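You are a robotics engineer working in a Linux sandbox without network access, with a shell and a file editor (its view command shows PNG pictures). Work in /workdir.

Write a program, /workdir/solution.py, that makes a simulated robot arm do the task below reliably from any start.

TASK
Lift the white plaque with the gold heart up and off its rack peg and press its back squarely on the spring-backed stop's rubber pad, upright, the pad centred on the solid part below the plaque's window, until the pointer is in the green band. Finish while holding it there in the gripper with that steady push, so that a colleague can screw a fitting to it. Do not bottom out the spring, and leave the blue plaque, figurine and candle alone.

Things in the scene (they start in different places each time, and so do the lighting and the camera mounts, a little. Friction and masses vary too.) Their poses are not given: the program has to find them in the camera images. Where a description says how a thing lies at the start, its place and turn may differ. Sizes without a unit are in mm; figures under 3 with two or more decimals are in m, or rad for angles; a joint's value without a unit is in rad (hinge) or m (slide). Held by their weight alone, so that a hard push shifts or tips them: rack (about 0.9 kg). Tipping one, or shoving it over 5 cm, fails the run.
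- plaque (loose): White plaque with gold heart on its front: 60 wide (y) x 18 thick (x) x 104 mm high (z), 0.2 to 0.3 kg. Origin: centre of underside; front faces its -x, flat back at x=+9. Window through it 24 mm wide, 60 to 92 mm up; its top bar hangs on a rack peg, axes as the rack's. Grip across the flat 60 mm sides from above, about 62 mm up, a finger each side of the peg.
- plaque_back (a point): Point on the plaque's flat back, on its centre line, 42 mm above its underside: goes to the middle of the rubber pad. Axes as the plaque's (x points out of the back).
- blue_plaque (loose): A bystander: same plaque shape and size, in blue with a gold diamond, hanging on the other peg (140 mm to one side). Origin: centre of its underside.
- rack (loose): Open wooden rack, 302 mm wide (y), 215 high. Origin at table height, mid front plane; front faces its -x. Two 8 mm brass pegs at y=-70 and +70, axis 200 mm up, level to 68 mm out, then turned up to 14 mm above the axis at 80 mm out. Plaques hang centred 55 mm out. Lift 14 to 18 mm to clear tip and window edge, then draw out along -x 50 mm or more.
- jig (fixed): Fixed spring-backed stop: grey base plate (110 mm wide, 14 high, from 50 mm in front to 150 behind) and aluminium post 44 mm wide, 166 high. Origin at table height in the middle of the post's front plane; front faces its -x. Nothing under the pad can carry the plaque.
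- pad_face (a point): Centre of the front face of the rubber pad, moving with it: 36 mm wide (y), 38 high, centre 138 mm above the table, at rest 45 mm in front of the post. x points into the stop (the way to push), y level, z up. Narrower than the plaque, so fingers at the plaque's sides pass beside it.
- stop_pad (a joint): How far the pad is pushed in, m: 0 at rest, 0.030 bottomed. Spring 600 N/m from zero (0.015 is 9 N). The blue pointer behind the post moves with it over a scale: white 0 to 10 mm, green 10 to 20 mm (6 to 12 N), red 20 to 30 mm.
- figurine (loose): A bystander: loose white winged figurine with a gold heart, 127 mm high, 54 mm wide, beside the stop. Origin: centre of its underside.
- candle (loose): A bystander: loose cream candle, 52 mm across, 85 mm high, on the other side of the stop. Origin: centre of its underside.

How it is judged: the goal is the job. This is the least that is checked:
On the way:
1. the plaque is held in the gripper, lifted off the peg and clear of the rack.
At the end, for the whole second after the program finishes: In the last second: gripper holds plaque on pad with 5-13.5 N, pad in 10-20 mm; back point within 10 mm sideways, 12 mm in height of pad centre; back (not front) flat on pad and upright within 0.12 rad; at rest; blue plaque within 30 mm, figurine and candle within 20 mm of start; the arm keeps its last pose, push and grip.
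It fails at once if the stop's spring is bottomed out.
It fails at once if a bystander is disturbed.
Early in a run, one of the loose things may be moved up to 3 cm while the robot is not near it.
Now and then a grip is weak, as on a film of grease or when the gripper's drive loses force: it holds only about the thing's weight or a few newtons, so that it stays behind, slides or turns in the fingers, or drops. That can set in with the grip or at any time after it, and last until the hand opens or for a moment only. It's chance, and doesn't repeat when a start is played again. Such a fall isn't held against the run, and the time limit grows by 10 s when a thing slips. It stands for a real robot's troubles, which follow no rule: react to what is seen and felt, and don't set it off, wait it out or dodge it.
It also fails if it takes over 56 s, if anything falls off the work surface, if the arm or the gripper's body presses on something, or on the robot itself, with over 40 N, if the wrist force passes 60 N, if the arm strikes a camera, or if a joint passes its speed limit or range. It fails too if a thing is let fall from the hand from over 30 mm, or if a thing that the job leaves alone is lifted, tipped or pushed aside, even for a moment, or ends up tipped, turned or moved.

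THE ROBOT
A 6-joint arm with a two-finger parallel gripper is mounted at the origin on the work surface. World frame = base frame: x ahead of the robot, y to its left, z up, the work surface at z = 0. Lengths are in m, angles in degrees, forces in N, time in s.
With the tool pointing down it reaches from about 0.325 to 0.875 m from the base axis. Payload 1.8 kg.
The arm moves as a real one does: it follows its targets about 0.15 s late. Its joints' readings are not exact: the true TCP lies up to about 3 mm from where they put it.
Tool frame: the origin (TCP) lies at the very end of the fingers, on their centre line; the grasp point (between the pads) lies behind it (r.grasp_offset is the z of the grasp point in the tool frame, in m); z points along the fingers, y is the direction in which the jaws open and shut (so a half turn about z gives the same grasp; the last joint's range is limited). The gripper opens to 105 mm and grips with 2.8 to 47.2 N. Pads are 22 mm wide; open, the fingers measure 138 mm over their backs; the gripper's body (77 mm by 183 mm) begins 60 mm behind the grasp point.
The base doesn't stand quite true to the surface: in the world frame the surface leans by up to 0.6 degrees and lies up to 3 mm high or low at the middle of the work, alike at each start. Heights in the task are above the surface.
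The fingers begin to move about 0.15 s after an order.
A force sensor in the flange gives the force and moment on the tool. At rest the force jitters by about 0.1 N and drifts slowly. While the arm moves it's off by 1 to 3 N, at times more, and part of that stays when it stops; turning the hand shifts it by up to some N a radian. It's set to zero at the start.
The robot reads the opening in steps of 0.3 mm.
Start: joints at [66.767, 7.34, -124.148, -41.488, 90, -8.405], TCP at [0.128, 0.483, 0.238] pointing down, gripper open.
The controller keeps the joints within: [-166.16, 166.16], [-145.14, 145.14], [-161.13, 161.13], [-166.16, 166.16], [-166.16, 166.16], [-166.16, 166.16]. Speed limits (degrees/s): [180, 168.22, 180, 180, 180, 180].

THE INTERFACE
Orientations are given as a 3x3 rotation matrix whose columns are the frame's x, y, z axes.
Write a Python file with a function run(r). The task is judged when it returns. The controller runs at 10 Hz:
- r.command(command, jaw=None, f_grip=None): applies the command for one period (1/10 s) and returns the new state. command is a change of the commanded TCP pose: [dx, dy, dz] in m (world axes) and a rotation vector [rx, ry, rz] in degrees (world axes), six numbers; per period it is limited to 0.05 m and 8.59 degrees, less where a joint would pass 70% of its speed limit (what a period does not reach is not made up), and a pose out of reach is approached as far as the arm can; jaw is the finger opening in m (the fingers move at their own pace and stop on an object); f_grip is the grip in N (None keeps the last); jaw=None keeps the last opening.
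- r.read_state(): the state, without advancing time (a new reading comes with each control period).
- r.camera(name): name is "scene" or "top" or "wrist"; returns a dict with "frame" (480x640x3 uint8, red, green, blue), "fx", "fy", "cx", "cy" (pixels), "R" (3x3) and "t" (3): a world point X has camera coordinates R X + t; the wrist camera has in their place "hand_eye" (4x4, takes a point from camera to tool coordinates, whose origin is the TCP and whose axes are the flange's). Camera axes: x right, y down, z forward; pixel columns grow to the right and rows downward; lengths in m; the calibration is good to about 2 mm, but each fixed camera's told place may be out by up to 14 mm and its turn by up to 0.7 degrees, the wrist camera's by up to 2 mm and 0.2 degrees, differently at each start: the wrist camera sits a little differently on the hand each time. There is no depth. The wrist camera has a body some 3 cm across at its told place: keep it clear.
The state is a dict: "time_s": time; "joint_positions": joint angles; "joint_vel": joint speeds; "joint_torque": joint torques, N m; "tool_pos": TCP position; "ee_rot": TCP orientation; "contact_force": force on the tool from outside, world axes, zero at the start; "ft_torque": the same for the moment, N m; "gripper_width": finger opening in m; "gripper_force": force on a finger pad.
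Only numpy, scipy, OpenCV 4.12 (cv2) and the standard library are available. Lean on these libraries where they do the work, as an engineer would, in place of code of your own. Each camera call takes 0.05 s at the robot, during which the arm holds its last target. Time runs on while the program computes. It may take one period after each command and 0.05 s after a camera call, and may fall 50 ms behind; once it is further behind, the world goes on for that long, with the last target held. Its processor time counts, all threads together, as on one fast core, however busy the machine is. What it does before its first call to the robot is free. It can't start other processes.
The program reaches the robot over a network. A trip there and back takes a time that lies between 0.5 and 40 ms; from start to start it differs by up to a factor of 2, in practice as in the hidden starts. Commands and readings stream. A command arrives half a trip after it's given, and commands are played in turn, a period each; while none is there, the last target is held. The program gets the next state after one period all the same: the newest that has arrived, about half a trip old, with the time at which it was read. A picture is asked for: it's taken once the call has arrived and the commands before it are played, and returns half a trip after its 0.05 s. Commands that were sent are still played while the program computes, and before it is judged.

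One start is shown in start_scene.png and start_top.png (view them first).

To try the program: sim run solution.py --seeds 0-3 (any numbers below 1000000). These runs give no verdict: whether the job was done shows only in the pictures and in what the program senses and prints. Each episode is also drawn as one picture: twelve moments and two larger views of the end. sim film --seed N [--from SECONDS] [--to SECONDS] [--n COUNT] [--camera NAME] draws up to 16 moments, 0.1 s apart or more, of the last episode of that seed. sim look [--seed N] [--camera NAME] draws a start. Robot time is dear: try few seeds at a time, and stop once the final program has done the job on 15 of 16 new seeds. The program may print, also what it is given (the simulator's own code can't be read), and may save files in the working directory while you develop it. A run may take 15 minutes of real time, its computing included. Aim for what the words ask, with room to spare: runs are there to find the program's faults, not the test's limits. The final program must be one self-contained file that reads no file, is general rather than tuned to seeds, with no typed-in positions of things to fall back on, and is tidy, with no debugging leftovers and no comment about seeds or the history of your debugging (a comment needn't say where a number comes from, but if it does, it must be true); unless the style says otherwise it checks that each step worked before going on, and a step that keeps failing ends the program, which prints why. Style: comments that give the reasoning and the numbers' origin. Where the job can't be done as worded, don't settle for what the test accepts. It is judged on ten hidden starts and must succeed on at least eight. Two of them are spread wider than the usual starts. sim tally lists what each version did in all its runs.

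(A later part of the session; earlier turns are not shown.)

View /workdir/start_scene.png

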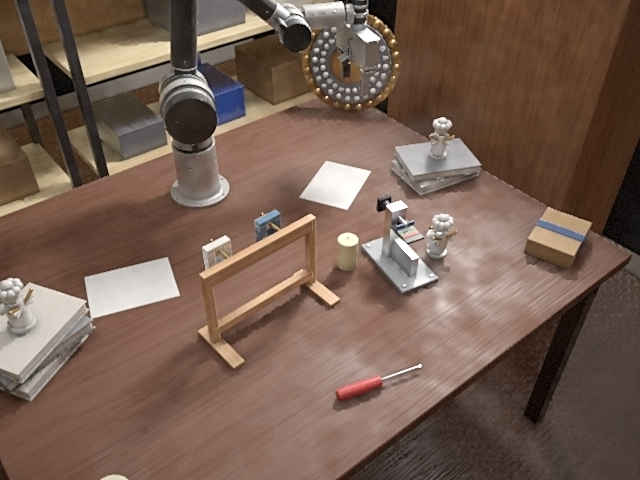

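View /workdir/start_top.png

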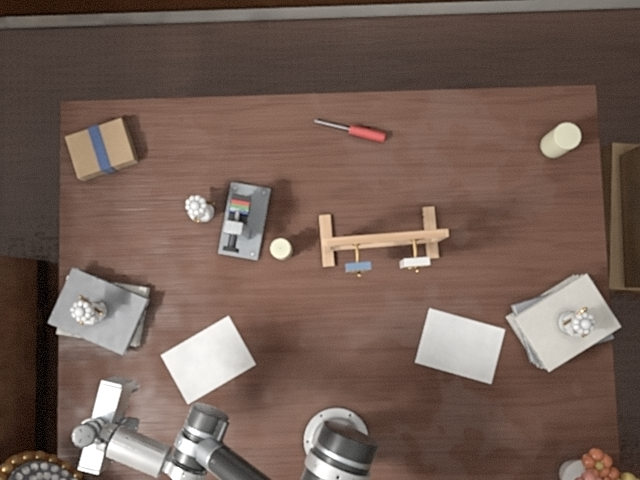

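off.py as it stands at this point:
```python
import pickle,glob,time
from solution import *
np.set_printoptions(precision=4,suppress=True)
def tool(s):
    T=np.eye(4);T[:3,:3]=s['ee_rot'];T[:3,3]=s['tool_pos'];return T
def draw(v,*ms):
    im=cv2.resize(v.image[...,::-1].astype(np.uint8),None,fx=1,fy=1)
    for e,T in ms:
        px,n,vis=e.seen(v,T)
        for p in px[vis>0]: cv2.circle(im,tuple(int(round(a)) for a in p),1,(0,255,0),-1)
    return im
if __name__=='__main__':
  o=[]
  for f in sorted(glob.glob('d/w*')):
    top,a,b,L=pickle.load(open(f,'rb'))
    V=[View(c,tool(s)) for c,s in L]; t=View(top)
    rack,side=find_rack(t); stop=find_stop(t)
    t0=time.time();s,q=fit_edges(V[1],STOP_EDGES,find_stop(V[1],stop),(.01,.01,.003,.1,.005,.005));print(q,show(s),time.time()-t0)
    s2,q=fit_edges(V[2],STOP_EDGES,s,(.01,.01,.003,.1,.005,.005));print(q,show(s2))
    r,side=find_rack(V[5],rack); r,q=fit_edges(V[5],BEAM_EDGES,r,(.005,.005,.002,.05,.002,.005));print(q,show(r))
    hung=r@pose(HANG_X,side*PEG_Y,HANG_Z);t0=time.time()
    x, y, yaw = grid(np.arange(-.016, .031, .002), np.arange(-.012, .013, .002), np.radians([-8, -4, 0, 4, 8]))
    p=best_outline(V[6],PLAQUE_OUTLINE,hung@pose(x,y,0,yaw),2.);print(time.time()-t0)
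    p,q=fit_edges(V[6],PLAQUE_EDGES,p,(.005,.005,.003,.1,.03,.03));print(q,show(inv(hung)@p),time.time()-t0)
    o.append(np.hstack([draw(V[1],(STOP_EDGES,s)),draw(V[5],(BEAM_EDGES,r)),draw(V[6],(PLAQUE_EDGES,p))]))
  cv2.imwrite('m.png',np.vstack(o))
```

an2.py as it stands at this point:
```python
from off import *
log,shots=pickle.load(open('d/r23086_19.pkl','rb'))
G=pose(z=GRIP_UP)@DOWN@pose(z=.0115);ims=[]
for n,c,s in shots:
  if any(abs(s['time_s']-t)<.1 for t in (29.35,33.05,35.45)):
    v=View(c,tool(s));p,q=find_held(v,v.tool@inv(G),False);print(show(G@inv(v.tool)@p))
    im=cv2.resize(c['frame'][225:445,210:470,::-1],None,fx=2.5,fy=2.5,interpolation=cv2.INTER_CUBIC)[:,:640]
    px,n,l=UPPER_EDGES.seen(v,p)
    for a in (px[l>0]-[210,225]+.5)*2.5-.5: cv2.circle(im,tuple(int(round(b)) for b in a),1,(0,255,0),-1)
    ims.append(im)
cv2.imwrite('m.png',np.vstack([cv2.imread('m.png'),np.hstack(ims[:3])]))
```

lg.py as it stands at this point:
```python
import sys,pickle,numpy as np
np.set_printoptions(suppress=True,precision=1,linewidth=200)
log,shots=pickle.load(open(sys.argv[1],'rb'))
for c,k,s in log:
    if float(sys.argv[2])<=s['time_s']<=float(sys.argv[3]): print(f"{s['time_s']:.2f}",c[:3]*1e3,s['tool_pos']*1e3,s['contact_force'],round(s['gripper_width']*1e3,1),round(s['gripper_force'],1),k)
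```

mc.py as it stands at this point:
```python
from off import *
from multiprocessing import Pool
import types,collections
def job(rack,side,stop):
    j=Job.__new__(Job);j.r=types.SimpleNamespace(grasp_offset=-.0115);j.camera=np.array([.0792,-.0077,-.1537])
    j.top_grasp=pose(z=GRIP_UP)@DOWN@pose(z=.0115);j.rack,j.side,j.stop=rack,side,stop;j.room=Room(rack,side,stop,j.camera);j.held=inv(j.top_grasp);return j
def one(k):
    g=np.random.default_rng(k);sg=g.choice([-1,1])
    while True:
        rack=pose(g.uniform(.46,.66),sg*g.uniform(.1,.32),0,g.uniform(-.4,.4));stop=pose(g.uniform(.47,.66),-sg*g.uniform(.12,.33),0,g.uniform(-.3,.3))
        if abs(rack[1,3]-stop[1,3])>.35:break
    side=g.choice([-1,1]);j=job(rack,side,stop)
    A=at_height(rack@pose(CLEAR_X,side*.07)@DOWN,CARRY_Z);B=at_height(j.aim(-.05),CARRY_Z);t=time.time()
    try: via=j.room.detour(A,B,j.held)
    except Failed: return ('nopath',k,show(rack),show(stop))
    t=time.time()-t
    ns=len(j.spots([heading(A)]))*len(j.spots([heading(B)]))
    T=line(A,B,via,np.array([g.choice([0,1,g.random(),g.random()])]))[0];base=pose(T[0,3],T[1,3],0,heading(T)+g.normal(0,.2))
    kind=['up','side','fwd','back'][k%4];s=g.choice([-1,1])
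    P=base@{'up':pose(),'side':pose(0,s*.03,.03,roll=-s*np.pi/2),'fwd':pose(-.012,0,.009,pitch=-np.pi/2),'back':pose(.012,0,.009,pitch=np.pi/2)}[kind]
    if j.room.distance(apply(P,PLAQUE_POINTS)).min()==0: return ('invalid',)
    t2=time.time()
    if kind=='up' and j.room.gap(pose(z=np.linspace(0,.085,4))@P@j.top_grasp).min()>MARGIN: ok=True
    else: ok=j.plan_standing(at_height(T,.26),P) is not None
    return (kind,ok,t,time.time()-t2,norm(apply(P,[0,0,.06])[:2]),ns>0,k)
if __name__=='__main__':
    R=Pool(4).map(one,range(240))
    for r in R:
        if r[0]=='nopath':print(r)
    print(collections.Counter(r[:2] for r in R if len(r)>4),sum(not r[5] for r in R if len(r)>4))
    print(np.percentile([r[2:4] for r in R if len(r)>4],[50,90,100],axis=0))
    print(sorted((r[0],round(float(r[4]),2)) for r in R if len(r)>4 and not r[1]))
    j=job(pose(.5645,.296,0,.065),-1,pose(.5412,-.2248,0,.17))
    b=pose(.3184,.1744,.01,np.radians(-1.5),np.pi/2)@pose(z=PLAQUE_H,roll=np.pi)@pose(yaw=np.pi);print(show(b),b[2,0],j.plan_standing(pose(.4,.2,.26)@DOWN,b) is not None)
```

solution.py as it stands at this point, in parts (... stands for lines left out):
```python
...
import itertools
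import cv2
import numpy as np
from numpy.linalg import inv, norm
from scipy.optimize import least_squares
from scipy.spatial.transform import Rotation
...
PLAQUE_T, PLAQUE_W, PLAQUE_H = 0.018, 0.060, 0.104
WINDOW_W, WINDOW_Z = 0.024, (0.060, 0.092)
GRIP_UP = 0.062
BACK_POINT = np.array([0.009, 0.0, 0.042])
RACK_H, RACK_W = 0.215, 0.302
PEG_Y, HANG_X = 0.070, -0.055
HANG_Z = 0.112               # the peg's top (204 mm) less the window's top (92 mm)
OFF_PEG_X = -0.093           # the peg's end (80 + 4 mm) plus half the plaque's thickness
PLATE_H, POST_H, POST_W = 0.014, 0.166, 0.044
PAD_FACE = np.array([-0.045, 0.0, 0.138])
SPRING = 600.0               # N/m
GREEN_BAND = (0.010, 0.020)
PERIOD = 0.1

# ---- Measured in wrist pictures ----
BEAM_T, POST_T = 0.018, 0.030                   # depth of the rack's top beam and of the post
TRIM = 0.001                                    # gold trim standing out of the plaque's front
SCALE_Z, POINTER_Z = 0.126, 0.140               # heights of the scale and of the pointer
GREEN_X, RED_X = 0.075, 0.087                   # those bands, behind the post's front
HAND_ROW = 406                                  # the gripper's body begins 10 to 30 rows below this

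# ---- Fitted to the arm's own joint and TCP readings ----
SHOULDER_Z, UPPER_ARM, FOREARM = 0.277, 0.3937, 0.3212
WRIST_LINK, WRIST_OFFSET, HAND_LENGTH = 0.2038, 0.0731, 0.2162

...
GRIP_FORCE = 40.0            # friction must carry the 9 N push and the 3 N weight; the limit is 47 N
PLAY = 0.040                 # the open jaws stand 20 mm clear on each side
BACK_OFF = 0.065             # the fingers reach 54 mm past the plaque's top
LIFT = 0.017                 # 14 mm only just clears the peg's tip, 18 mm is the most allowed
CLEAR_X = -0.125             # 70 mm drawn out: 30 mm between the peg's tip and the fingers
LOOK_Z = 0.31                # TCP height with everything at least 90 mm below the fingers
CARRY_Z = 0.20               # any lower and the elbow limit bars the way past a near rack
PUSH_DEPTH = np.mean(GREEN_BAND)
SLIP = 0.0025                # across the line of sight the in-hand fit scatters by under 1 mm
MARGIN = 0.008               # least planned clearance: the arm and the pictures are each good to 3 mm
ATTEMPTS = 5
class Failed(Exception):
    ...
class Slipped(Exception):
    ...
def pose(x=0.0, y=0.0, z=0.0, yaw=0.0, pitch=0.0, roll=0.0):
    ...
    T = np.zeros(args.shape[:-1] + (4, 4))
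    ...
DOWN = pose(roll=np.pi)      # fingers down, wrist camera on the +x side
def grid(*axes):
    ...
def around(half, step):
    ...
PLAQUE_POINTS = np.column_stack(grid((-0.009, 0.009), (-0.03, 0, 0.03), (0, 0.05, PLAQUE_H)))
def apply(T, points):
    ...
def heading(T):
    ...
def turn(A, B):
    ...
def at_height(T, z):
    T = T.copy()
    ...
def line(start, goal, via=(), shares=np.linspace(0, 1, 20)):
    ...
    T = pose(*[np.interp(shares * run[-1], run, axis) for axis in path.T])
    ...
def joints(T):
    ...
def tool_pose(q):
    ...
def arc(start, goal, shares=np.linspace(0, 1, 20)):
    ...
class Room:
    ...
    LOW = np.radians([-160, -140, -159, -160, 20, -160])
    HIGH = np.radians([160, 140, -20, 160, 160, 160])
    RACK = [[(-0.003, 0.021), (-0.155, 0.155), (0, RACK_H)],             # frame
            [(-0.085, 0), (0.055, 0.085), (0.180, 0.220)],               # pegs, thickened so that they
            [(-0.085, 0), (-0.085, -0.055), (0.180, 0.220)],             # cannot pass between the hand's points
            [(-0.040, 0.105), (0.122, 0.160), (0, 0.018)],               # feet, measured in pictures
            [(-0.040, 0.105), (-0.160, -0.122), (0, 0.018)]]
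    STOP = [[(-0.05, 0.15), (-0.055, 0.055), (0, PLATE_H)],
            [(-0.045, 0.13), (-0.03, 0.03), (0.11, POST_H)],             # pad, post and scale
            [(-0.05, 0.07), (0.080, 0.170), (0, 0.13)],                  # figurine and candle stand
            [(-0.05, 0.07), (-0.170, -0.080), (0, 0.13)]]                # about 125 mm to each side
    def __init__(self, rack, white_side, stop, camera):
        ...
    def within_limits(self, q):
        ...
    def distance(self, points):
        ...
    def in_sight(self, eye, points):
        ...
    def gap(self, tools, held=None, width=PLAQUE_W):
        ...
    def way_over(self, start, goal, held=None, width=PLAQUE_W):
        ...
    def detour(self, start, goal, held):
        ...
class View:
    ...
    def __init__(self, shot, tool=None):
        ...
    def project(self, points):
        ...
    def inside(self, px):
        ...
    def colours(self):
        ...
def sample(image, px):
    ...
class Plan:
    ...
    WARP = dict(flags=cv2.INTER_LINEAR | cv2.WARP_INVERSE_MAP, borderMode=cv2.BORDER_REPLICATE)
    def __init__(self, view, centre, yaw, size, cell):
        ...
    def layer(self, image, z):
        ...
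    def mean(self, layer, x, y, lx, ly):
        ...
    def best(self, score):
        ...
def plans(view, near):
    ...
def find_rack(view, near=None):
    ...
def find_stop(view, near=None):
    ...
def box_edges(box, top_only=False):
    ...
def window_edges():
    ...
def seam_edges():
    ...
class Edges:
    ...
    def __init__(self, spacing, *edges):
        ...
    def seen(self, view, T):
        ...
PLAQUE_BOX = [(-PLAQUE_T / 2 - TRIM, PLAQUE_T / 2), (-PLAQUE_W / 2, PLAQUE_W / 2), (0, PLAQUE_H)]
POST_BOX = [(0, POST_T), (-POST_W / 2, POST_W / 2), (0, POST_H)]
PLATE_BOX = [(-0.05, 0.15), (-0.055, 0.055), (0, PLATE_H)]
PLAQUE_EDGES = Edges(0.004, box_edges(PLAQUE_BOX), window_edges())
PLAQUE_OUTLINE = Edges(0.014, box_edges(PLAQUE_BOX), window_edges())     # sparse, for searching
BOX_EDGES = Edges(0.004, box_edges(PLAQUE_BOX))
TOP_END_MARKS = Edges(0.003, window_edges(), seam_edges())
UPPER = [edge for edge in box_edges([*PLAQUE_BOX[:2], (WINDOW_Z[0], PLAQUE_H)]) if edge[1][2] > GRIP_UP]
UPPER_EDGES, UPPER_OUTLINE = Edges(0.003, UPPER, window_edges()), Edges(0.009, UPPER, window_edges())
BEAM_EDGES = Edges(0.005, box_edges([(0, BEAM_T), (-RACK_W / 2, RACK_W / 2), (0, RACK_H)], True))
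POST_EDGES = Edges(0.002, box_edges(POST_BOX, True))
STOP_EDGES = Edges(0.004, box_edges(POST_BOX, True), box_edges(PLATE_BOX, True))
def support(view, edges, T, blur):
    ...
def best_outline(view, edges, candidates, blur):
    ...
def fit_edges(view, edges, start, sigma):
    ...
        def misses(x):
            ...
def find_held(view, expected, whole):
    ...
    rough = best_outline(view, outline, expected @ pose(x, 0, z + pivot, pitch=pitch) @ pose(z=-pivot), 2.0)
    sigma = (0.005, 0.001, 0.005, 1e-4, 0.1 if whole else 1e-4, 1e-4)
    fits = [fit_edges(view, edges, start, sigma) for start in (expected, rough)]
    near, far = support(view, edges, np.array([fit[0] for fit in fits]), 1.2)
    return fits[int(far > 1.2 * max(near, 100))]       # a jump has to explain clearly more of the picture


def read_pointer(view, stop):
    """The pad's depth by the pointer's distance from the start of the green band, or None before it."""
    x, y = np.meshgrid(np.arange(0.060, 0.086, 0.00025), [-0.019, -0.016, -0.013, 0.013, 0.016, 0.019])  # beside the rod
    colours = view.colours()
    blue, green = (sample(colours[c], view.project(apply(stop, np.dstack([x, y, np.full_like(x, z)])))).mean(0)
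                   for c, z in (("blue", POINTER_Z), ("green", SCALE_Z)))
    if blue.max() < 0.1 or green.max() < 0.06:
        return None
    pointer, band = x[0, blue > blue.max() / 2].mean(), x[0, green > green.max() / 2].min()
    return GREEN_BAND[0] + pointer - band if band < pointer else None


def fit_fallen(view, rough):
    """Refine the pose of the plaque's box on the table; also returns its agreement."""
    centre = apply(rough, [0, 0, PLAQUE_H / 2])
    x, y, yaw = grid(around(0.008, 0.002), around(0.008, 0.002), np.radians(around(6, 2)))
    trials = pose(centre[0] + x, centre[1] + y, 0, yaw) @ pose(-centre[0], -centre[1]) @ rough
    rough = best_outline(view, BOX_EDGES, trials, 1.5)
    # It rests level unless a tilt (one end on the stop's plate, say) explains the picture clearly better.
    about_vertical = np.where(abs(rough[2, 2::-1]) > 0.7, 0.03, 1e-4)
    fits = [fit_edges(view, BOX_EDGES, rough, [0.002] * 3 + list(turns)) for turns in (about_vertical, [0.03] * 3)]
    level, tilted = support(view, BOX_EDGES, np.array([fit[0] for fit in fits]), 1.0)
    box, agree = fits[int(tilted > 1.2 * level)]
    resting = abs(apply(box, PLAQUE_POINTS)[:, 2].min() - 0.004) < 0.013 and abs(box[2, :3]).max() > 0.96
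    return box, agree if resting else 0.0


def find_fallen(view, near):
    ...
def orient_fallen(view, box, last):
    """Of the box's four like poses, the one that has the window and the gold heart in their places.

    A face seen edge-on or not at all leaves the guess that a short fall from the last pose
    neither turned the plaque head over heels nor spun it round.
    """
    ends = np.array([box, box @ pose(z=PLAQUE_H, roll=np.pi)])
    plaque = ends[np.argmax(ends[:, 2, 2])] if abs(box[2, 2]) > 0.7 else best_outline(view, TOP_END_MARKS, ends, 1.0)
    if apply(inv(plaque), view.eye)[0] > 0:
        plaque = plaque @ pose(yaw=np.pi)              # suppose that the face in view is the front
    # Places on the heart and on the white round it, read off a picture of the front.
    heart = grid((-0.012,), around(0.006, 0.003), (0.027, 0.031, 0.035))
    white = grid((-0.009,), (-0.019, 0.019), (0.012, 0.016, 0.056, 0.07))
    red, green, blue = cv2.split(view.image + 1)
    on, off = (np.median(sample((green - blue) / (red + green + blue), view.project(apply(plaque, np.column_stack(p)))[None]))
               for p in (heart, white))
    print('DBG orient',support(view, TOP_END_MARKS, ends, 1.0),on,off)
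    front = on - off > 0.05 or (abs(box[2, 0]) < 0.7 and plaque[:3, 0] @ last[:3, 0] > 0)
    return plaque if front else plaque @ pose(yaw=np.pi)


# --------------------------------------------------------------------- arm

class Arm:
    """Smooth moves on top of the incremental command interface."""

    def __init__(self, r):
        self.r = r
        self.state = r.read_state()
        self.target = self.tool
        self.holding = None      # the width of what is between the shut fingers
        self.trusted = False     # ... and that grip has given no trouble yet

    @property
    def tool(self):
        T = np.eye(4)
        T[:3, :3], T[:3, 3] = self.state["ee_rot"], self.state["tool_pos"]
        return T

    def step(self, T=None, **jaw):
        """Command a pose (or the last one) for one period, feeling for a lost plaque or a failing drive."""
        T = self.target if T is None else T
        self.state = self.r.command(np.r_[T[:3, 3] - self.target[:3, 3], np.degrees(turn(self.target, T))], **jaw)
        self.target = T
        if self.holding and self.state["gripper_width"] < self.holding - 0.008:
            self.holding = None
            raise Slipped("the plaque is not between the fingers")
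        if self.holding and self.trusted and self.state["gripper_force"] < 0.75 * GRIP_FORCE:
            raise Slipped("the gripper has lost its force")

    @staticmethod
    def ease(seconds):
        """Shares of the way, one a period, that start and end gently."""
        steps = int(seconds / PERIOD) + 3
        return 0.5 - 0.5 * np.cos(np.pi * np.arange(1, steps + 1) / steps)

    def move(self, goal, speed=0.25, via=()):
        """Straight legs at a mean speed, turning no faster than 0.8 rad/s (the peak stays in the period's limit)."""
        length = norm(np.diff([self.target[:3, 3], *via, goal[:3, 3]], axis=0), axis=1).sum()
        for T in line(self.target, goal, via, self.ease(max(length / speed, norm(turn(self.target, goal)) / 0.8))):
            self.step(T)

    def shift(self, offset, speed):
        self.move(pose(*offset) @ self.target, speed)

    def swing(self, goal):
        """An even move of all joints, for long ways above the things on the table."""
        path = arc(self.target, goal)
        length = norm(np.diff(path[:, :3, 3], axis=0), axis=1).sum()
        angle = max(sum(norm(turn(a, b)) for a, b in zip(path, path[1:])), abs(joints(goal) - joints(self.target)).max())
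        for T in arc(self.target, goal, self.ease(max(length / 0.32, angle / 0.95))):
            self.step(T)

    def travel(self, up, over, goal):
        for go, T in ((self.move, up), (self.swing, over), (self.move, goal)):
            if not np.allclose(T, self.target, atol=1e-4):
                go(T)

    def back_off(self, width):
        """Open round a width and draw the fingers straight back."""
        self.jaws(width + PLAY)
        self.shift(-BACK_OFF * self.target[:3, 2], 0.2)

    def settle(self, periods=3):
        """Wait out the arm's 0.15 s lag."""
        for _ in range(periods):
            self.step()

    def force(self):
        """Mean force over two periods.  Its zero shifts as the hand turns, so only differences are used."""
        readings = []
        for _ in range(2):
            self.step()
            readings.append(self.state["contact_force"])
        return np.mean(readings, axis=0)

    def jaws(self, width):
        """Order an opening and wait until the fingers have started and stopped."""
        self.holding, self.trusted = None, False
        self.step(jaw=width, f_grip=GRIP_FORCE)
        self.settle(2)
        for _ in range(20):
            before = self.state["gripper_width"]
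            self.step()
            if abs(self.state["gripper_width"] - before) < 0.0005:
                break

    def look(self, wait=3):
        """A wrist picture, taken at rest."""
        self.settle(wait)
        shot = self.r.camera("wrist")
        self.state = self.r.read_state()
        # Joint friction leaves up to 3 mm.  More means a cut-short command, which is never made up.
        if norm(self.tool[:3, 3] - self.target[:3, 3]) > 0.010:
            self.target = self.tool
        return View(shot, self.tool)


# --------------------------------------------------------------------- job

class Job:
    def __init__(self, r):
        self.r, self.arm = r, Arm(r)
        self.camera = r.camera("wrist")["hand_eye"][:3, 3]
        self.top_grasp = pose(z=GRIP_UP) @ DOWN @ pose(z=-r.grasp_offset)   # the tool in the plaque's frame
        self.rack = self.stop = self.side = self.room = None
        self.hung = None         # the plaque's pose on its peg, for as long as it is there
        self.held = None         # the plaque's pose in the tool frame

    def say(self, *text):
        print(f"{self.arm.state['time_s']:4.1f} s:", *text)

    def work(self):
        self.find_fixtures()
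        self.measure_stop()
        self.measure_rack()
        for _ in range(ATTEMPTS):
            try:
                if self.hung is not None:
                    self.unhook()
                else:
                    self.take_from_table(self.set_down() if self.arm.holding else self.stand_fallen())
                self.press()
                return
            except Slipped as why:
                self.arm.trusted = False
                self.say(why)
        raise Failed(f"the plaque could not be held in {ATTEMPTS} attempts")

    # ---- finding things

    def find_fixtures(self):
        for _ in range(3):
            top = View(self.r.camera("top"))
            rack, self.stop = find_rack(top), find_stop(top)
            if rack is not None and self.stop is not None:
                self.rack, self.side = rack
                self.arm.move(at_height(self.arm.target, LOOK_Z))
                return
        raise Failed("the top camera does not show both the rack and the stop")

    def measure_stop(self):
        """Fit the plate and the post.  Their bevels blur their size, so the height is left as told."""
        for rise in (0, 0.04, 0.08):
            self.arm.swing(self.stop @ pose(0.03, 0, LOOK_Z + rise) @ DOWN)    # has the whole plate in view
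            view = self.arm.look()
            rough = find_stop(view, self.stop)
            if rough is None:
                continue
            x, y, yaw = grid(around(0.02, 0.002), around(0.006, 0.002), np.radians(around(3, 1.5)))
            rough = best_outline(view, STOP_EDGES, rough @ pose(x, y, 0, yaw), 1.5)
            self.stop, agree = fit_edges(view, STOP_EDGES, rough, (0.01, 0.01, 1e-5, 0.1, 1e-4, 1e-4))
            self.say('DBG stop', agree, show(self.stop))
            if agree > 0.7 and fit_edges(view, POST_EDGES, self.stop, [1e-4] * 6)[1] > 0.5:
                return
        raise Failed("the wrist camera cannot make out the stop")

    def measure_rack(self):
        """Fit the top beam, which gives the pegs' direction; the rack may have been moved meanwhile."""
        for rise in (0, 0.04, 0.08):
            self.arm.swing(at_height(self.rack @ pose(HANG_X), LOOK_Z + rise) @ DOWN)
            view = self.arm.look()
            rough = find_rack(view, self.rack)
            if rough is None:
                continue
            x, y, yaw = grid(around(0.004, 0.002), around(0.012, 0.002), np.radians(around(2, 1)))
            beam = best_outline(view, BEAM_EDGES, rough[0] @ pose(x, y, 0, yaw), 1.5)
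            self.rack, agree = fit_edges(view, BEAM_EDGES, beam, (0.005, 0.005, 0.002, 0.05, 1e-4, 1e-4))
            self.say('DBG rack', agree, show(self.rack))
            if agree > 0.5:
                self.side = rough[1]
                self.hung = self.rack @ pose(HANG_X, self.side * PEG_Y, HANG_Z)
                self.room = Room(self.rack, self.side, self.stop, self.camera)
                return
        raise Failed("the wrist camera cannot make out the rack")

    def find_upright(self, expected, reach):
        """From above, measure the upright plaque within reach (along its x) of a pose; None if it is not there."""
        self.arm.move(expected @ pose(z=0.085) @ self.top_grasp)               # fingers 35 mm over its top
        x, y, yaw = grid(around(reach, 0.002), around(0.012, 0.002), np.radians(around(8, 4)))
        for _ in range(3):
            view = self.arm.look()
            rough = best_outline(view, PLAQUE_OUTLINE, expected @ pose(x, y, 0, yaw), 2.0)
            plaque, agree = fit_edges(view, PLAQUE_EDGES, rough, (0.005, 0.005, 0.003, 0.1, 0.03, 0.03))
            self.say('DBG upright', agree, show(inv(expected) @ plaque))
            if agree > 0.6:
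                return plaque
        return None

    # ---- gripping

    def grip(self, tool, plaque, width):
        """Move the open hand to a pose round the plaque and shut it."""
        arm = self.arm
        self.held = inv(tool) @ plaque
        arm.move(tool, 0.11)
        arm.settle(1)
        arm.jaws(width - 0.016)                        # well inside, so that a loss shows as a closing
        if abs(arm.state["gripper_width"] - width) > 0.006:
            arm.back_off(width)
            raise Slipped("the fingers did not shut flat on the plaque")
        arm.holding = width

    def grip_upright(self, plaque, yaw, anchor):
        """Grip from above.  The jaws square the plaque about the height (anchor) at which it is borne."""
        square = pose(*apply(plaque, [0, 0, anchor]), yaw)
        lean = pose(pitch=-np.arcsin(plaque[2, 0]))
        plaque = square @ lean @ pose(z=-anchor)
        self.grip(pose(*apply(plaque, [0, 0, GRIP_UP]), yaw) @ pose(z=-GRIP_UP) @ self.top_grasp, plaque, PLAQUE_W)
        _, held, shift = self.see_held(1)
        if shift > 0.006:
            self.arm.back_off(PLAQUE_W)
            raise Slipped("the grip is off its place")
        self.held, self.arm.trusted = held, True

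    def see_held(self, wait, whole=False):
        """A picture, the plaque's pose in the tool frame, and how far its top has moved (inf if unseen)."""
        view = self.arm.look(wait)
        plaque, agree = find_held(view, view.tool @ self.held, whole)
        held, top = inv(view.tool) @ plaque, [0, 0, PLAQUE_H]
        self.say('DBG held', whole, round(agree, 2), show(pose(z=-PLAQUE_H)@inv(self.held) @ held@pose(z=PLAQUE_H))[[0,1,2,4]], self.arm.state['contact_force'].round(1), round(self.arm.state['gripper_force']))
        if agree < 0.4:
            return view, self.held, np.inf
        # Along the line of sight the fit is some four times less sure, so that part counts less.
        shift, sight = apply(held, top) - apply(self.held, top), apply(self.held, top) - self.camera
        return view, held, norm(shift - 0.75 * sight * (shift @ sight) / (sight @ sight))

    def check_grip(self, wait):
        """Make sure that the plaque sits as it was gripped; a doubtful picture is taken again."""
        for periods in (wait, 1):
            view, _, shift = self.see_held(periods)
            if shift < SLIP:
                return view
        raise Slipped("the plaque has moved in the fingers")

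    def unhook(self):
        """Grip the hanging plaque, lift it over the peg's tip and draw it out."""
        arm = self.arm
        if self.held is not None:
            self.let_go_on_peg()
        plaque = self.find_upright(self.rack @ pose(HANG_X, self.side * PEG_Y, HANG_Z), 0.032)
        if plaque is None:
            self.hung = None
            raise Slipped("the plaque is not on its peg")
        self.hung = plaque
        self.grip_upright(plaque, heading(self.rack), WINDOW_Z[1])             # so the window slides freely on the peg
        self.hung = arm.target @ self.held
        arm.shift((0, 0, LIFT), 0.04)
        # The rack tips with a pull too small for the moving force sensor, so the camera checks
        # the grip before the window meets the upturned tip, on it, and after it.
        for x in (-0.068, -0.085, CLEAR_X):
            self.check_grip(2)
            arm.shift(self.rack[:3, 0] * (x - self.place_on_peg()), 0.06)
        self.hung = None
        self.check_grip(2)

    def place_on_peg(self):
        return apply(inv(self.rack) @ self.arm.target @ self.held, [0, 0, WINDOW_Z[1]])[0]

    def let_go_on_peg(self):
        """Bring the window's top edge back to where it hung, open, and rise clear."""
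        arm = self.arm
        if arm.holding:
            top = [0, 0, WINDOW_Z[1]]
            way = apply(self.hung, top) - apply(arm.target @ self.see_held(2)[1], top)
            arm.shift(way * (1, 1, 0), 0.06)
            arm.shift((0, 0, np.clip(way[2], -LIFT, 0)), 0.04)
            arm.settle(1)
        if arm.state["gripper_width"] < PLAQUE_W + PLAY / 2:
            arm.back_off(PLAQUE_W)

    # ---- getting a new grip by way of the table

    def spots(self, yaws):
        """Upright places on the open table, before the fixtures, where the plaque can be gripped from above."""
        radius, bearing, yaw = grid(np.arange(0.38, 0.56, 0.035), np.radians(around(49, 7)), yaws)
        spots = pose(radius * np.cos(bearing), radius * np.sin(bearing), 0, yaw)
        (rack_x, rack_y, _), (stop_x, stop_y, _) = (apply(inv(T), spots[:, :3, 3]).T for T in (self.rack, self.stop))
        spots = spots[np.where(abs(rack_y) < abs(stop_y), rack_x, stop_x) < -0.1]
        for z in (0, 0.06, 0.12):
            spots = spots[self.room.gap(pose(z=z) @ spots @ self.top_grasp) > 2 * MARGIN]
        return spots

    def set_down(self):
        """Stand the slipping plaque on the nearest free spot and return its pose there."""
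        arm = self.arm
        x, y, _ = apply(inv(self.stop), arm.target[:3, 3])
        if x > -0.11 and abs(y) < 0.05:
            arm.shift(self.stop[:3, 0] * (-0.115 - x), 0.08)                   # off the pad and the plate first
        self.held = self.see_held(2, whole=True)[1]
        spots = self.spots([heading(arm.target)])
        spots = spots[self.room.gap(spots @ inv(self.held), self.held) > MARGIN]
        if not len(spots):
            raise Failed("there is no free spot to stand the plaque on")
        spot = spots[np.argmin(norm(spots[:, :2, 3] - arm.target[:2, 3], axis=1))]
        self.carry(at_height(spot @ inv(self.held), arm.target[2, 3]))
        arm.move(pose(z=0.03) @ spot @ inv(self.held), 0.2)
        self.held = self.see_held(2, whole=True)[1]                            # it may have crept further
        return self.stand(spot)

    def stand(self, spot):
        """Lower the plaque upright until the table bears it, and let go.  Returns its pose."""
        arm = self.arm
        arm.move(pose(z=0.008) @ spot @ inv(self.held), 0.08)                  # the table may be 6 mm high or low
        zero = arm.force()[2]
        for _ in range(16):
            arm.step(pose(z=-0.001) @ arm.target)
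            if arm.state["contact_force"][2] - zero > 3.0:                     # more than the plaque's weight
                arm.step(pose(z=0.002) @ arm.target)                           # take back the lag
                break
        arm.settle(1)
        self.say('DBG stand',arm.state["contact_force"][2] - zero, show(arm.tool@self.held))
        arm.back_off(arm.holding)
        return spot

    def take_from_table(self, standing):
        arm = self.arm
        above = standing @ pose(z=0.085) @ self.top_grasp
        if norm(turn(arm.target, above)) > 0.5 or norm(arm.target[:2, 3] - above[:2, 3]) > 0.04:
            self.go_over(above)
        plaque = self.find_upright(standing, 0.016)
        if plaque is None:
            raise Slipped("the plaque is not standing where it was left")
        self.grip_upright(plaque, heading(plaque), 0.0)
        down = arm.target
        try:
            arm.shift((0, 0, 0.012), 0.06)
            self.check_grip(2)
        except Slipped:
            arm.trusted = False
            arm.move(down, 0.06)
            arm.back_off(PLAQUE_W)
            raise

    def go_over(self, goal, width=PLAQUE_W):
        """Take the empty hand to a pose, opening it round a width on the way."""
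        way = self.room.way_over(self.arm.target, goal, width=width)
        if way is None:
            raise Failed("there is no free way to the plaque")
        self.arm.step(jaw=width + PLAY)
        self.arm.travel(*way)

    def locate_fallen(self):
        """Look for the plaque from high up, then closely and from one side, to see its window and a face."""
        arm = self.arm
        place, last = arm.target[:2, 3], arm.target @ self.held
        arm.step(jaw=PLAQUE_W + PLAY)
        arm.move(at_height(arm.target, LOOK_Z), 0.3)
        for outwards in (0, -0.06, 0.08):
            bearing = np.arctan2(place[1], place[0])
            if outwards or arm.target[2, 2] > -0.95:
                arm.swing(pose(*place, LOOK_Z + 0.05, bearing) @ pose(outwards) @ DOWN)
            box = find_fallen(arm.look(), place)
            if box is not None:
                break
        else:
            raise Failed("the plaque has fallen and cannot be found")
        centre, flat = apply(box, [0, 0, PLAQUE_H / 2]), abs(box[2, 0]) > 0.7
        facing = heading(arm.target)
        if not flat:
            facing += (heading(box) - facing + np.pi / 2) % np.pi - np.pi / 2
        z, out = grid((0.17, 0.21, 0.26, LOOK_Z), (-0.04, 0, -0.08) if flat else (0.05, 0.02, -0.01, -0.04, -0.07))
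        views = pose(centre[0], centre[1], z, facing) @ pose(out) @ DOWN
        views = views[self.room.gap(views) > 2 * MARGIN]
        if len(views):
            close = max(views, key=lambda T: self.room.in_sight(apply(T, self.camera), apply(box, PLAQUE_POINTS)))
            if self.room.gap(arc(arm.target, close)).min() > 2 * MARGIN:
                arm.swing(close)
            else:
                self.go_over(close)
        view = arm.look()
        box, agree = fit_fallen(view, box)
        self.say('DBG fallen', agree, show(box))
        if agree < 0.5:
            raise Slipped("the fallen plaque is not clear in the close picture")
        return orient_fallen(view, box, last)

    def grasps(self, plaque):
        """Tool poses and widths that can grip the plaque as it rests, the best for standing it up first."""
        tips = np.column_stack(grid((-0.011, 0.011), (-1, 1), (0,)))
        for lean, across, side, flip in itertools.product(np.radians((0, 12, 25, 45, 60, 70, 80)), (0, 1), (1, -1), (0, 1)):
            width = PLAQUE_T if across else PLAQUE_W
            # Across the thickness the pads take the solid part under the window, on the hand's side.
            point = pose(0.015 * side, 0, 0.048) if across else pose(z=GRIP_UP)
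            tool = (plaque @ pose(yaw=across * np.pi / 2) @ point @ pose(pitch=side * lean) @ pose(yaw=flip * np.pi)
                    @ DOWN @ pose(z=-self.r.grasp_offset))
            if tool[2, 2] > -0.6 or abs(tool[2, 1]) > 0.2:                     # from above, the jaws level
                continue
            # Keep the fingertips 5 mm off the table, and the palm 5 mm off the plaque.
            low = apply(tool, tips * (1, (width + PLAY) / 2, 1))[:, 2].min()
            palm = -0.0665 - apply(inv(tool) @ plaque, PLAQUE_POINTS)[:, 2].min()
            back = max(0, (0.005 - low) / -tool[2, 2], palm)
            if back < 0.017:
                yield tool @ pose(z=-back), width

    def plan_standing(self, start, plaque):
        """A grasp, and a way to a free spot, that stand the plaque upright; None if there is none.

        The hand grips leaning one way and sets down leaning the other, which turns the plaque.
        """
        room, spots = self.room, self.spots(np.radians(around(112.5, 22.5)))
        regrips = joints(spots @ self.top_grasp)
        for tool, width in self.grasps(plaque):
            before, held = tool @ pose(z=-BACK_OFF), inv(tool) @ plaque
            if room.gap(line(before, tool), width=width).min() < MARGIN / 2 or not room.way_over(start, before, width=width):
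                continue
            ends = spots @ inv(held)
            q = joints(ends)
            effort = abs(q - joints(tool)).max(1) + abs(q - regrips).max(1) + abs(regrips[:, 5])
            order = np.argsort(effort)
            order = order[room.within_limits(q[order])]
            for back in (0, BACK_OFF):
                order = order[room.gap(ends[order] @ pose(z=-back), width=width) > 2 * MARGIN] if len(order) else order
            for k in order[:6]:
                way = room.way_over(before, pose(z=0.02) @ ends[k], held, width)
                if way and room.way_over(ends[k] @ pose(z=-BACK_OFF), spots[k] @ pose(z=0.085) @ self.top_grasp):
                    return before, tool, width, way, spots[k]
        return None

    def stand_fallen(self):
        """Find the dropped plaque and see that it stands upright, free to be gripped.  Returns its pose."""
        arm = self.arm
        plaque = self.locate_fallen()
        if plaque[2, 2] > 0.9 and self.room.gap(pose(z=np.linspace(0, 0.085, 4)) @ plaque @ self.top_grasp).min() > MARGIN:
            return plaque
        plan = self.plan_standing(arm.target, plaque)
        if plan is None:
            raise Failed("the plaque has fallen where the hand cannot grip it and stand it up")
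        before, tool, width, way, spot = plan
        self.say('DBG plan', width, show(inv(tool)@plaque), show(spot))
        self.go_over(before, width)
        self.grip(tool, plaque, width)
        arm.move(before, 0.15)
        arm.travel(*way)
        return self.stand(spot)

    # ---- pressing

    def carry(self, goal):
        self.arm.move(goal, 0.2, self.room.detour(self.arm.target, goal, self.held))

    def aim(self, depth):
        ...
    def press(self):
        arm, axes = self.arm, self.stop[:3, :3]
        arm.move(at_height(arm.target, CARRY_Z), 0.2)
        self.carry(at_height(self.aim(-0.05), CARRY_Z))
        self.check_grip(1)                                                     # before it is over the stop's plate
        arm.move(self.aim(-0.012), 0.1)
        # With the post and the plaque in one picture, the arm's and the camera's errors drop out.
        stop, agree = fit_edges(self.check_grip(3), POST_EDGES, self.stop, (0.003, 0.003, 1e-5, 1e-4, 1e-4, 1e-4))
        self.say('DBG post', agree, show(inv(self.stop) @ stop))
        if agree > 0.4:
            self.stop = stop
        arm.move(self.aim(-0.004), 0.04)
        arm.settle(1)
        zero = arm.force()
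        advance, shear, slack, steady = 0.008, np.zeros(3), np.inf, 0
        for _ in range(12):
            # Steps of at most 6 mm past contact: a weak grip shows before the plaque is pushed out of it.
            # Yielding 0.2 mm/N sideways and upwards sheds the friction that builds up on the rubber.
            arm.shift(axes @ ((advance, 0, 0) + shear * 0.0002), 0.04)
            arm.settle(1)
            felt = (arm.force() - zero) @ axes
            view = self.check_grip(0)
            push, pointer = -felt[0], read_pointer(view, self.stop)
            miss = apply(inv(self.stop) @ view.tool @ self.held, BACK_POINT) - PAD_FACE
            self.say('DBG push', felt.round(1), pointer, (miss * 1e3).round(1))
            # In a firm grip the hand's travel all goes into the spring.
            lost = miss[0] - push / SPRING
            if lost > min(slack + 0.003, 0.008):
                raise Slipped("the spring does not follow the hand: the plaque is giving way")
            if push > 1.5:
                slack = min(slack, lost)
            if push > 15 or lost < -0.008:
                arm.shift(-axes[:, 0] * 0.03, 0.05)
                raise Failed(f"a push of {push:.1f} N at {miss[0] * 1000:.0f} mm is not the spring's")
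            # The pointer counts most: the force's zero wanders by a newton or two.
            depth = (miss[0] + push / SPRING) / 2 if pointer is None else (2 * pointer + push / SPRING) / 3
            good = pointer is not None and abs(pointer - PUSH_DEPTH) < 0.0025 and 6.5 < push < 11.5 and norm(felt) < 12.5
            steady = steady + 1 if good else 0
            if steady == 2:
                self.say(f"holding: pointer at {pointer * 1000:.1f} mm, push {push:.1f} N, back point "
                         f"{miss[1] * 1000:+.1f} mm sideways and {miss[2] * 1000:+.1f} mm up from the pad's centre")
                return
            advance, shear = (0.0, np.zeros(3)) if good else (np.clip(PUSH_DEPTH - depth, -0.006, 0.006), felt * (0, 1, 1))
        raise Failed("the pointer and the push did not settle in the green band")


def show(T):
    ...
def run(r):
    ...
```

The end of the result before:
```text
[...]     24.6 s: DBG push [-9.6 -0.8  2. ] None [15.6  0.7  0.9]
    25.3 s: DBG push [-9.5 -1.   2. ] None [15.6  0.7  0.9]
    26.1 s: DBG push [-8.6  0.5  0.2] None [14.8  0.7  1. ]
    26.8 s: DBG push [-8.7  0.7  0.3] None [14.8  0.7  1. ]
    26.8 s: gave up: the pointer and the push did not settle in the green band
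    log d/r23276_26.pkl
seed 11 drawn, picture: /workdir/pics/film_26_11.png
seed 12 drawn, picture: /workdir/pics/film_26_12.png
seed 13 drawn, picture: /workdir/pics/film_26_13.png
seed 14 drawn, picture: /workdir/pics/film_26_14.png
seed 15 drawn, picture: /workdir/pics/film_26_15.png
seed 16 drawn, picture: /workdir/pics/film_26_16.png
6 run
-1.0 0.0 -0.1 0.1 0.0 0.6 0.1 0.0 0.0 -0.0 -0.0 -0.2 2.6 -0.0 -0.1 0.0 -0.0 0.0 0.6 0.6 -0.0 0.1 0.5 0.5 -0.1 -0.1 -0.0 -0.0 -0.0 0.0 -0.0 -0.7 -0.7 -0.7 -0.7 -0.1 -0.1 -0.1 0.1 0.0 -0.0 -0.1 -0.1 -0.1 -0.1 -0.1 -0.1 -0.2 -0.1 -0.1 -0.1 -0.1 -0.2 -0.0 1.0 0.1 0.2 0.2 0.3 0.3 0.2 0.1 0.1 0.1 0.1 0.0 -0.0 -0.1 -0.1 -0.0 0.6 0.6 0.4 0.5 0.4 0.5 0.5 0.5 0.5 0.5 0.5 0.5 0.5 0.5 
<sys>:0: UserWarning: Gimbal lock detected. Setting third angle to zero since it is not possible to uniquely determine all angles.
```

```bash
cd /workdir; cat > an2.py <<'E'
from off import *
o=[]
for f,st in (('d/r23251_72.pkl',(.5325,.3008,6.2)),('d/r23276_26.pkl',(.6295,.248,10.2)),('d/r23247_55.pkl',(.5953,.3427,-11)),('d/r23241_71.pkl',(.6296,.3198,-14.3))):
    log,shots=pickle.load(open(f,'rb'));c=shots[-1];v=View(c[1],tool(c[2]));stop=pose(st[0],st[1],0,np.radians(st[2]))
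    x, y = np.meshgrid(np.arange(0.060, 0.086, 0.001), [-0.019, -0.016, -0.013, 0.013, 0.016, 0.019])
    C=v.colours()
    for k,z in (("blue", POINTER_Z), ("green", SCALE_Z),('red',SCALE_Z)): print(k,(100*sample(C[k], v.project(apply(stop, np.dstack([x, y, np.full_like(x, z)])))).mean(0)).round().astype(int))
    o.append(cv2.resize(c[1]['frame'][:120,250:440,::-1],None,fx=2.5,fy=2.5,interpolation=cv2.INTER_CUBIC))
cv2.imwrite('m.png',np.hstack(o))
E
python3 an2.py; python3 lg.py d/r23247_55.pkl 9 10.3
```

View /workdir/m.png

```text
blue [ -2  -2  -2  -2  -2  -3  -3  -4  -4  -4   0   5  14  18  18   9 -12 -26
 -28 -28 -29 -28 -28 -28 -28 -28]
green [ -1  -1  -1  -1  -1  -2  -2  -2  -2  -1  -1  -1  -2  -2  -8 -12 -15 -13
  -2  -9 -24 -27 -28 -28 -27 -28]
red [  1   1   1   1   1   2   2   2   2   1   1   1   2  -2  -9 -15 -18 -17
  -7   9  24  27  28  28  27  28]
blue [ -1  -1  -1  -1  -1  -1  -1  -2  -3  -2   5  12  21  20  22  16  -3 -23
 -28 -28 -28 -27 -27 -27 -27 -27]
green [ -1  -1  -1  -1  -1  -1  -1  -1  -1   0   3   3   2  -5 -11 -16 -16 -16
  -9  -2 -21 -27 -28 -28 -28 -27]
red [  1   1   1   1   1   1   1   1   1   0  -3  -3  -3  -8 -15 -20 -21 -21
 -15   1  21  27  28  28  28  27]
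blue [ -1  -1  -1  -1  -1  -1  -1   1   4   6  12  19  23  23  23  13  -6 -28
 -30 -31 -31 -29 -29 -29 -29 -29]
green [ -1  -1  -1  -1  -1  -1  -1  -1   0   6  16  17   7  -6 -15 -15 -17 -14
  -1   0 -25 -30 -30 -30 -29 -29]
red [  1   1   1   1   1   1   1   1   0  -6 -19 -22 -17 -16 -23 -21 -23 -22
 -12   0  25  30  30  30  29  29]
blue [ -2  -2  -2  -2  -2  -2  -1   0   1   6  10  14  20  22  18   0 -23 -30
 -30 -30 -30 -30 -30 -30 -30 -30]
green [ -1  -1  -1  -1  -1  -1  -1  -1   0   5   8   7   0  -5 -11 -15 -15  -9
   4 -15 -28 -29 -29 -29 -29 -29]
red [  1   1   1   1   1   1   1   1   0  -5  -9  -9  -9 -10 -16 -21 -21 -18
  -6  15  28  29  29  29  29  29]
9.07 [0. 0. 0.] [ 492.3 -253.8  167.8] [0.2 2.8 0.7] 59.7 40.0 {}
9.17 [0. 0. 0.] [ 492.3 -253.8  167.8] [0.4 2.4 0.1] 59.7 40.0 {}
9.38 [0.  0.  0.8] [ 491.9 -254.6  167.8] [ 0.3  2.8 -0. ] 59.7 40.0 {}
9.47 [0.  0.  2.4] [ 491.7 -255.   167.8] [ 0.8  2.8 -0.1] 59.7 40.0 {}
9.57 [0.  0.  3.4] [ 491.6 -255.1  167.8] [1.2 2.2 0.6] 59.7 40.0 {}
9.68 [0.  0.  3.8] [ 490.  -254.1  167.8] [ 1.3  1.5 -0.4] 59.7 40.0 {}
9.78 [0.  0.  3.4] [ 488.1 -252.8  169.9] [ 0.3  2.5 -4.1] 59.7 40.0 {}
9.88 [0.  0.  2.4] [ 489.3 -253.6  176.1] [ 0.2  1.5 -2.8] 59.7 40.0 {}
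9.97 [0.  0.  0.8] [ 490.6 -254.5  181.3] [ 0.3  2.5 -2.4] 60.0 26.7 {}
10.07 [0. 0. 0.] [ 491.  -254.8  183.5] [ 0.5  2.4 -3.1] 59.7 40.0 {}
10.18 [0. 0. 0.] [ 491.1 -254.9  184. ] [ 0.6  2.2 -3.4] 59.7 40.0 {}
```

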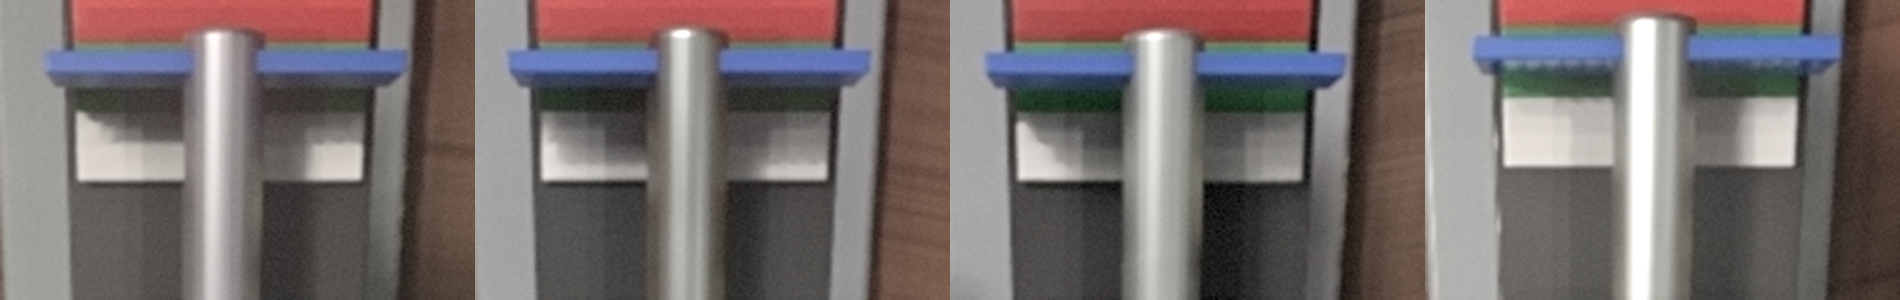

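```bash
cd /workdir; python3 - <<'E'
s=open('solution.py').read()
def rep(a,b):
    global s
    assert s.count(a)>=1,a
    s=s.replace(a,b)
def between(a,b,new):
    global s
    i=s.index(a);j=s.index(b,i);s=s[:i]+new+s[j:]
between("def read_pointer","def fit_fallen",'''def read_pointer(view, stop):
    """The pad's depth as the pointer shows it, or None if it cannot be read.

    It is taken from the scale's zero, where white meets black: the green is too dark in the pointer's shadow.
    """
    x, y = np.meshgrid(np.arange(0.052, 0.086, 0.00025), [-0.019, -0.016, -0.013, 0.013, 0.016, 0.019])  # beside the rod
    on_pointer, on_scale = (view.project(apply(stop, np.dstack([x, y, np.full_like(x, z)]))) for z in (POINTER_Z, SCALE_Z))
    colours, x = view.colours(), x[0]
    blue, light = sample(colours["blue"], on_pointer).mean(0), sample(colours["light"], on_scale).mean(0)
    rise = (light[8:] - light[:-8]) * (x[4:-4] < 0.064)
    far_edge = np.flatnonzero(blue > min(blue.max() / 2, blue.max() - 0.01))[-1]
    if blue.max() < 0.1 or rise.max() < 0.25 or not view.inside(on_pointer[:, far_edge]).all():
        return None
    return x[far_edge] - POINTER_T / 2 - x[4 + np.argmax(rise)]


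''')
rep("GREEN_X, RED_X =","POINTER_T = 0.003                               # the pointer's thickness\nGREEN_X, RED_X =")
rep("if agree > 0.7 and fit_edges(view, POST","if agree > 0.6 and fit_edges(view, POST")
open('solution.py','w').write(s)
E
cat > an2.py <<'E'
from off import *
for f in sorted(glob.glob('d/r*.pkl')):
    log,shots=pickle.load(open(f,'rb'));c=shots[-1]
    if c[0]!='wrist' or c[2]['gripper_width']>.065 or abs(c[2]['tool_pos'][2]-.148)>.012: continue
    W=[s for s in shots if s[0]=='wrist' and s[2]['time_s']>1];v=View(W[0][1],tool(W[0][2]))
    T=tool(c[2]);stop=find_stop(v,pose(T[0,3],T[1,3],0,heading(T)));
    x, y, yaw = grid(around(0.02, 0.002), around(0.006, 0.002), np.radians(around(3, 1.5)))
    stop = best_outline(v, STOP_EDGES, stop @ pose(x, y, 0, yaw), 1.5);stop,_=fit_edges(v, STOP_EDGES, stop, (0.01, 0.01, 1e-5, 0.1, 1e-4, 1e-4));stop=stop@pose(-.0018)
    d=lambda s:apply(inv(stop),s['tool_pos'])[0]+.054
    free=[s['contact_force'] for _,_,s in log if -.02<d(s)<-.003 and s['tool_pos'][2]<.16 and abs(apply(inv(stop),s['tool_pos'])[1])<.01][-2:]
    z=np.mean(free,0);out=[]
    for c in shots[-4:]:
        p=read_pointer(View(c[1],tool(c[2])),stop);out.append((None if p is None else round(float(p)*1e3,1),round(float(-(c[2]['contact_force']-z)@stop[:3,0]/.6),1)))
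    print(f,out)
E
python3 an2.py
```

```text
d/r21983_41.pkl [(0.8, -0.9), (3.7, 4.0), (11.0, 9.3), (14.0, 12.8)]
d/r21983_60.pkl [(-2.3, 1.2), (5.5, 6.6), (10.8, 11.0), (14.8, 16.0)]
d/r21984_35.pkl [(-1.5, 0.5), (4.5, 4.7), (10.0, 9.3), (15.0, 15.3)]
d/r22422_77.pkl [(10.3, 10.3), (15.3, 15.9), (15.5, 15.4), (15.3, 15.7)]
d/r22424_7.pkl [(15.5, 16.1), (15.8, 15.9), (16.0, 16.5), (16.0, 17.0)]
d/r22430_36.pkl [(16.0, 16.0), (16.0, 16.0), (16.0, 16.2), (16.5, 16.0)]
d/r22805_89.pkl [(9.0, 10.9), (8.5, 10.3), (8.5, 8.8), (6.2, 7.3)]
d/r23241_71.pkl [(3.5, 4.0), (10.3, 9.8), (14.3, 14.3), (14.3, 14.5)]
d/r23243_64.pkl [(4.0, 4.6), (11.3, 11.1), (15.0, 14.5), (15.0, 14.8)]
d/r23247_55.pkl [(3.5, 4.6), (10.0, 9.1), (14.8, 15.0), (14.8, 14.9)]
d/r23251_72.pkl [(15.3, 16.1), (15.0, 16.7), (15.0, 16.4), (14.5, 15.1)]
d/r23274_87.pkl [(4.0, 5.4), (11.0, 11.6), (15.3, 15.3), (15.3, 15.8)]
d/r23276_26.pkl [(15.3, 16.2), (15.3, 16.2), (14.5, 14.8), (14.5, 14.4)]
```

```bash
cd /workdir; python3 - <<'E'
s=open('solution.py').read()
def rep(a,b):
    global s
    assert s.count(a)>=1,a
    s=s.replace(a,b)
def between(a,b,new):
    global s
    i=s.index(a);j=s.index(b,i);s=s[:i]+new+s[j:]
between("            # In a firm grip the hand's","        raise Failed(\"the pointer and",'''            # The pointer is the better gauge: the force's zero wanders by a newton or two.
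            depth = max(push / SPRING if pointer is None else pointer, 0)
            lost = miss[0] - depth                     # in a firm grip all the hand's travel goes into the spring
            if lost > min(slack + 0.003, 0.008):
                raise Slipped("the pad does not follow the hand: the plaque is giving way")
            if depth > 0.003:
                slack = min(slack, lost)
            if push > 15 or abs(push - SPRING * depth) > 5:
                arm.shift(-axes[:, 0] * 0.03, 0.05)
                raise Failed(f"a push of {push:.1f} N at {depth * 1000:.0f} mm is not the spring's")
            good = abs(depth - PUSH_DEPTH) < 0.002 and push > 6 and norm(felt) < 12.5
            steady = steady + 1 if good else 0
            if steady == 2:
                self.say(f"holding with {push:.1f} N, pad in {depth * 1000:.1f} mm by",
                         "the force alone;" if pointer is None else "the pointer;",
                         f"back point {miss[1] * 1000:+.1f} mm sideways, {miss[2] * 1000:+.1f} mm up")
                return
            advance, shear = (0.0, np.zeros(3)) if good else (np.clip(PUSH_DEPTH - depth, -0.006, 0.006), felt * (0, 1, 1))
''')
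rep("np.radians((0, 12, 25, 45, 60, 70, 80))","np.radians((0, 12, 25, 45, 60, 70, 80, 90, 105, 120))")
between("    def plan_standing","    # ---- pressing",'''    def plan_move(self, start, plaque, targets, next_grasp):
        """A grasp and a way that take the plaque to one of the target poses; None if there is none.

        The hand grips leaning one way and may set down leaning another, which turns the plaque.
        """
        room, next_joints = self.room, joints(targets @ next_grasp)
        for tool, width in self.grasps(plaque):
            before, held = tool @ pose(z=-BACK_OFF), inv(tool) @ plaque
            if room.gap(line(before, tool), width=width).min() < MARGIN / 2 or not room.way_over(start, before, width=width):
                continue
            ends = targets @ inv(held)
            q = joints(ends)
            order = np.argsort(abs(q - joints(tool)).max(1) + abs(q - next_joints).max(1) + abs(next_joints[:, 5]))
            order = order[room.within_limits(q[order]) & (ends[order, 2, 2] < -0.1)]
            for back in (0, BACK_OFF):
                order = order[room.gap(ends[order] @ pose(z=-back), width=width) > 2 * MARGIN] if len(order) else order
            for k in order[:6]:
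                way = room.way_over(before, pose(z=0.015) @ ends[k], held, width)
                if way and room.way_over(ends[k] @ pose(z=-BACK_OFF), targets[k] @ next_grasp @ pose(z=-BACK_OFF)):
                    return before, tool, width, way, targets[k]
        return None

    def plan_standing(self, start, plaque):
        return self.plan_move(start, plaque, self.spots(np.radians(around(112.5, 22.5))), self.top_grasp)

    def plan_clearing(self, start, plaque):
        """A move that leaves the plaque lying as it is, but with room for a well-leaned grasp."""
        centre = apply(plaque, [0, 0, PLAQUE_H / 2])
        places = self.spots([0.0]) @ pose(yaw=np.radians(np.arange(0, 360, 30)))[:, None]
        targets = places.reshape(-1, 4, 4) @ pose(-centre[0], -centre[1], -apply(plaque, PLAQUE_POINTS)[:, 2].min()) @ plaque
        for tool, width in itertools.islice(self.grasps(plaque), 2):
            grasp = inv(plaque) @ tool
            free = targets[self.room.gap(targets @ grasp, width=width) > 3 * MARGIN]
            plan = self.plan_move(start, plaque, free, grasp) if len(free) else None
            if plan:
                return plan
        return None

    def stand_fallen(self):
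        """Find the dropped plaque and see that it stands upright, free to be gripped.  Returns its pose."""
        arm = self.arm
        plaque = self.locate_fallen()
        for _ in range(3):
            if plaque[2, 2] > 0.9 and self.room.gap(pose(z=np.linspace(0, 0.085, 4)) @ plaque @ self.top_grasp).min() > MARGIN:
                return plaque
            plan = self.plan_standing(arm.target, plaque) or self.plan_clearing(arm.target, plaque)
            if plan is None:
                break
            before, tool, width, way, target = plan
            self.say('DBG plan', width, show(inv(tool)@plaque), show(target))
            self.go_over(before, width)
            self.grip(tool, plaque, width)
            arm.move(before, 0.15)
            arm.travel(*way)
            plaque = self.stand(target)
        raise Failed("the plaque has fallen where the hand cannot grip it and stand it up")

''')
open('solution.py','w').write(s)
s=open('mc.py').read()
s=s.replace("""    else: ok=j.plan_standing(at_height(T,.26),P) is not None
""","""    else:
        ok=j.plan_standing(at_height(T,.26),P) is not None
        if not ok:
            p=j.plan_clearing(at_height(T,.26),P)
            if p: ok='two' if j.plan_standing(p[3][2]@pose(z=-BACK_OFF),p[4]) else 'stuck'
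""")
open('mc.py','w').write(s)
E
OMP_NUM_THREADS=1 python3 mc.py 2>&1 | cut -c1-900
```

```text
<sys>:0: UserWarning: Gimbal lock detected. Setting third angle to zero since it is not possible to uniquely determine all angles.
Counter({('up', True): 56, ('side', False): 41, ('fwd', 'two'): 31, ('back', False): 28, ('fwd', True): 23, ('side', 'two'): 10, ('side', True): 8, ('fwd', False): 6, ('up', False): 4, ('back', 'two'): 1}) 0
[[0.0191 0.1357]
 [0.0722 0.3172]
 [0.1604 0.5018]]
[('back', 0.44), ('back', 0.46), ('back', 0.47), ('back', 0.47), ('back', 0.48), ('back', 0.48), ('back', 0.49), ('back', 0.49), ('back', 0.5), ('back', 0.51), ('back', 0.51), ('back', 0.51), ('back', 0.51), ('back', 0.52), ('back', 0.53), ('back', 0.53), ('back', 0.54), ('back', 0.54), ('back', 0.54), ('back', 0.56), ('back', 0.56), ('back', 0.58), ('back', 0.6), ('back', 0.61), ('back', 0.61), ('back', 0.62), ('back', 0.7), ('back', 0.71), ('fwd', 0.3), ('fwd', 0.32), ('fwd', 0.33), ('fwd', 0.34), ('fwd', 0.36), ('fwd', 0.36), ('side', 0.35), ('side', 0.39), ('side', 0.42), ('side', 0.42), ('side', 0.43), ('side', 0.44), ('side', 0.44), ('side', 0.44), ('side', 0.44), ('side', 0.46), ('side', 0.46), ('side', 0.46), ('side', 0.46), ('side', 0.46), ('side', 0.47), ('side', 0.47), ('side', 0.48), ('side', 0.48), ('side', 0.49), ('side', 0.49), ('side', 0.5), ('side', 0.52), ('side', 0.52)
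[422.4 171.7  10.   -1.5 -90.    0. ] 0.9999999999999999 False
```

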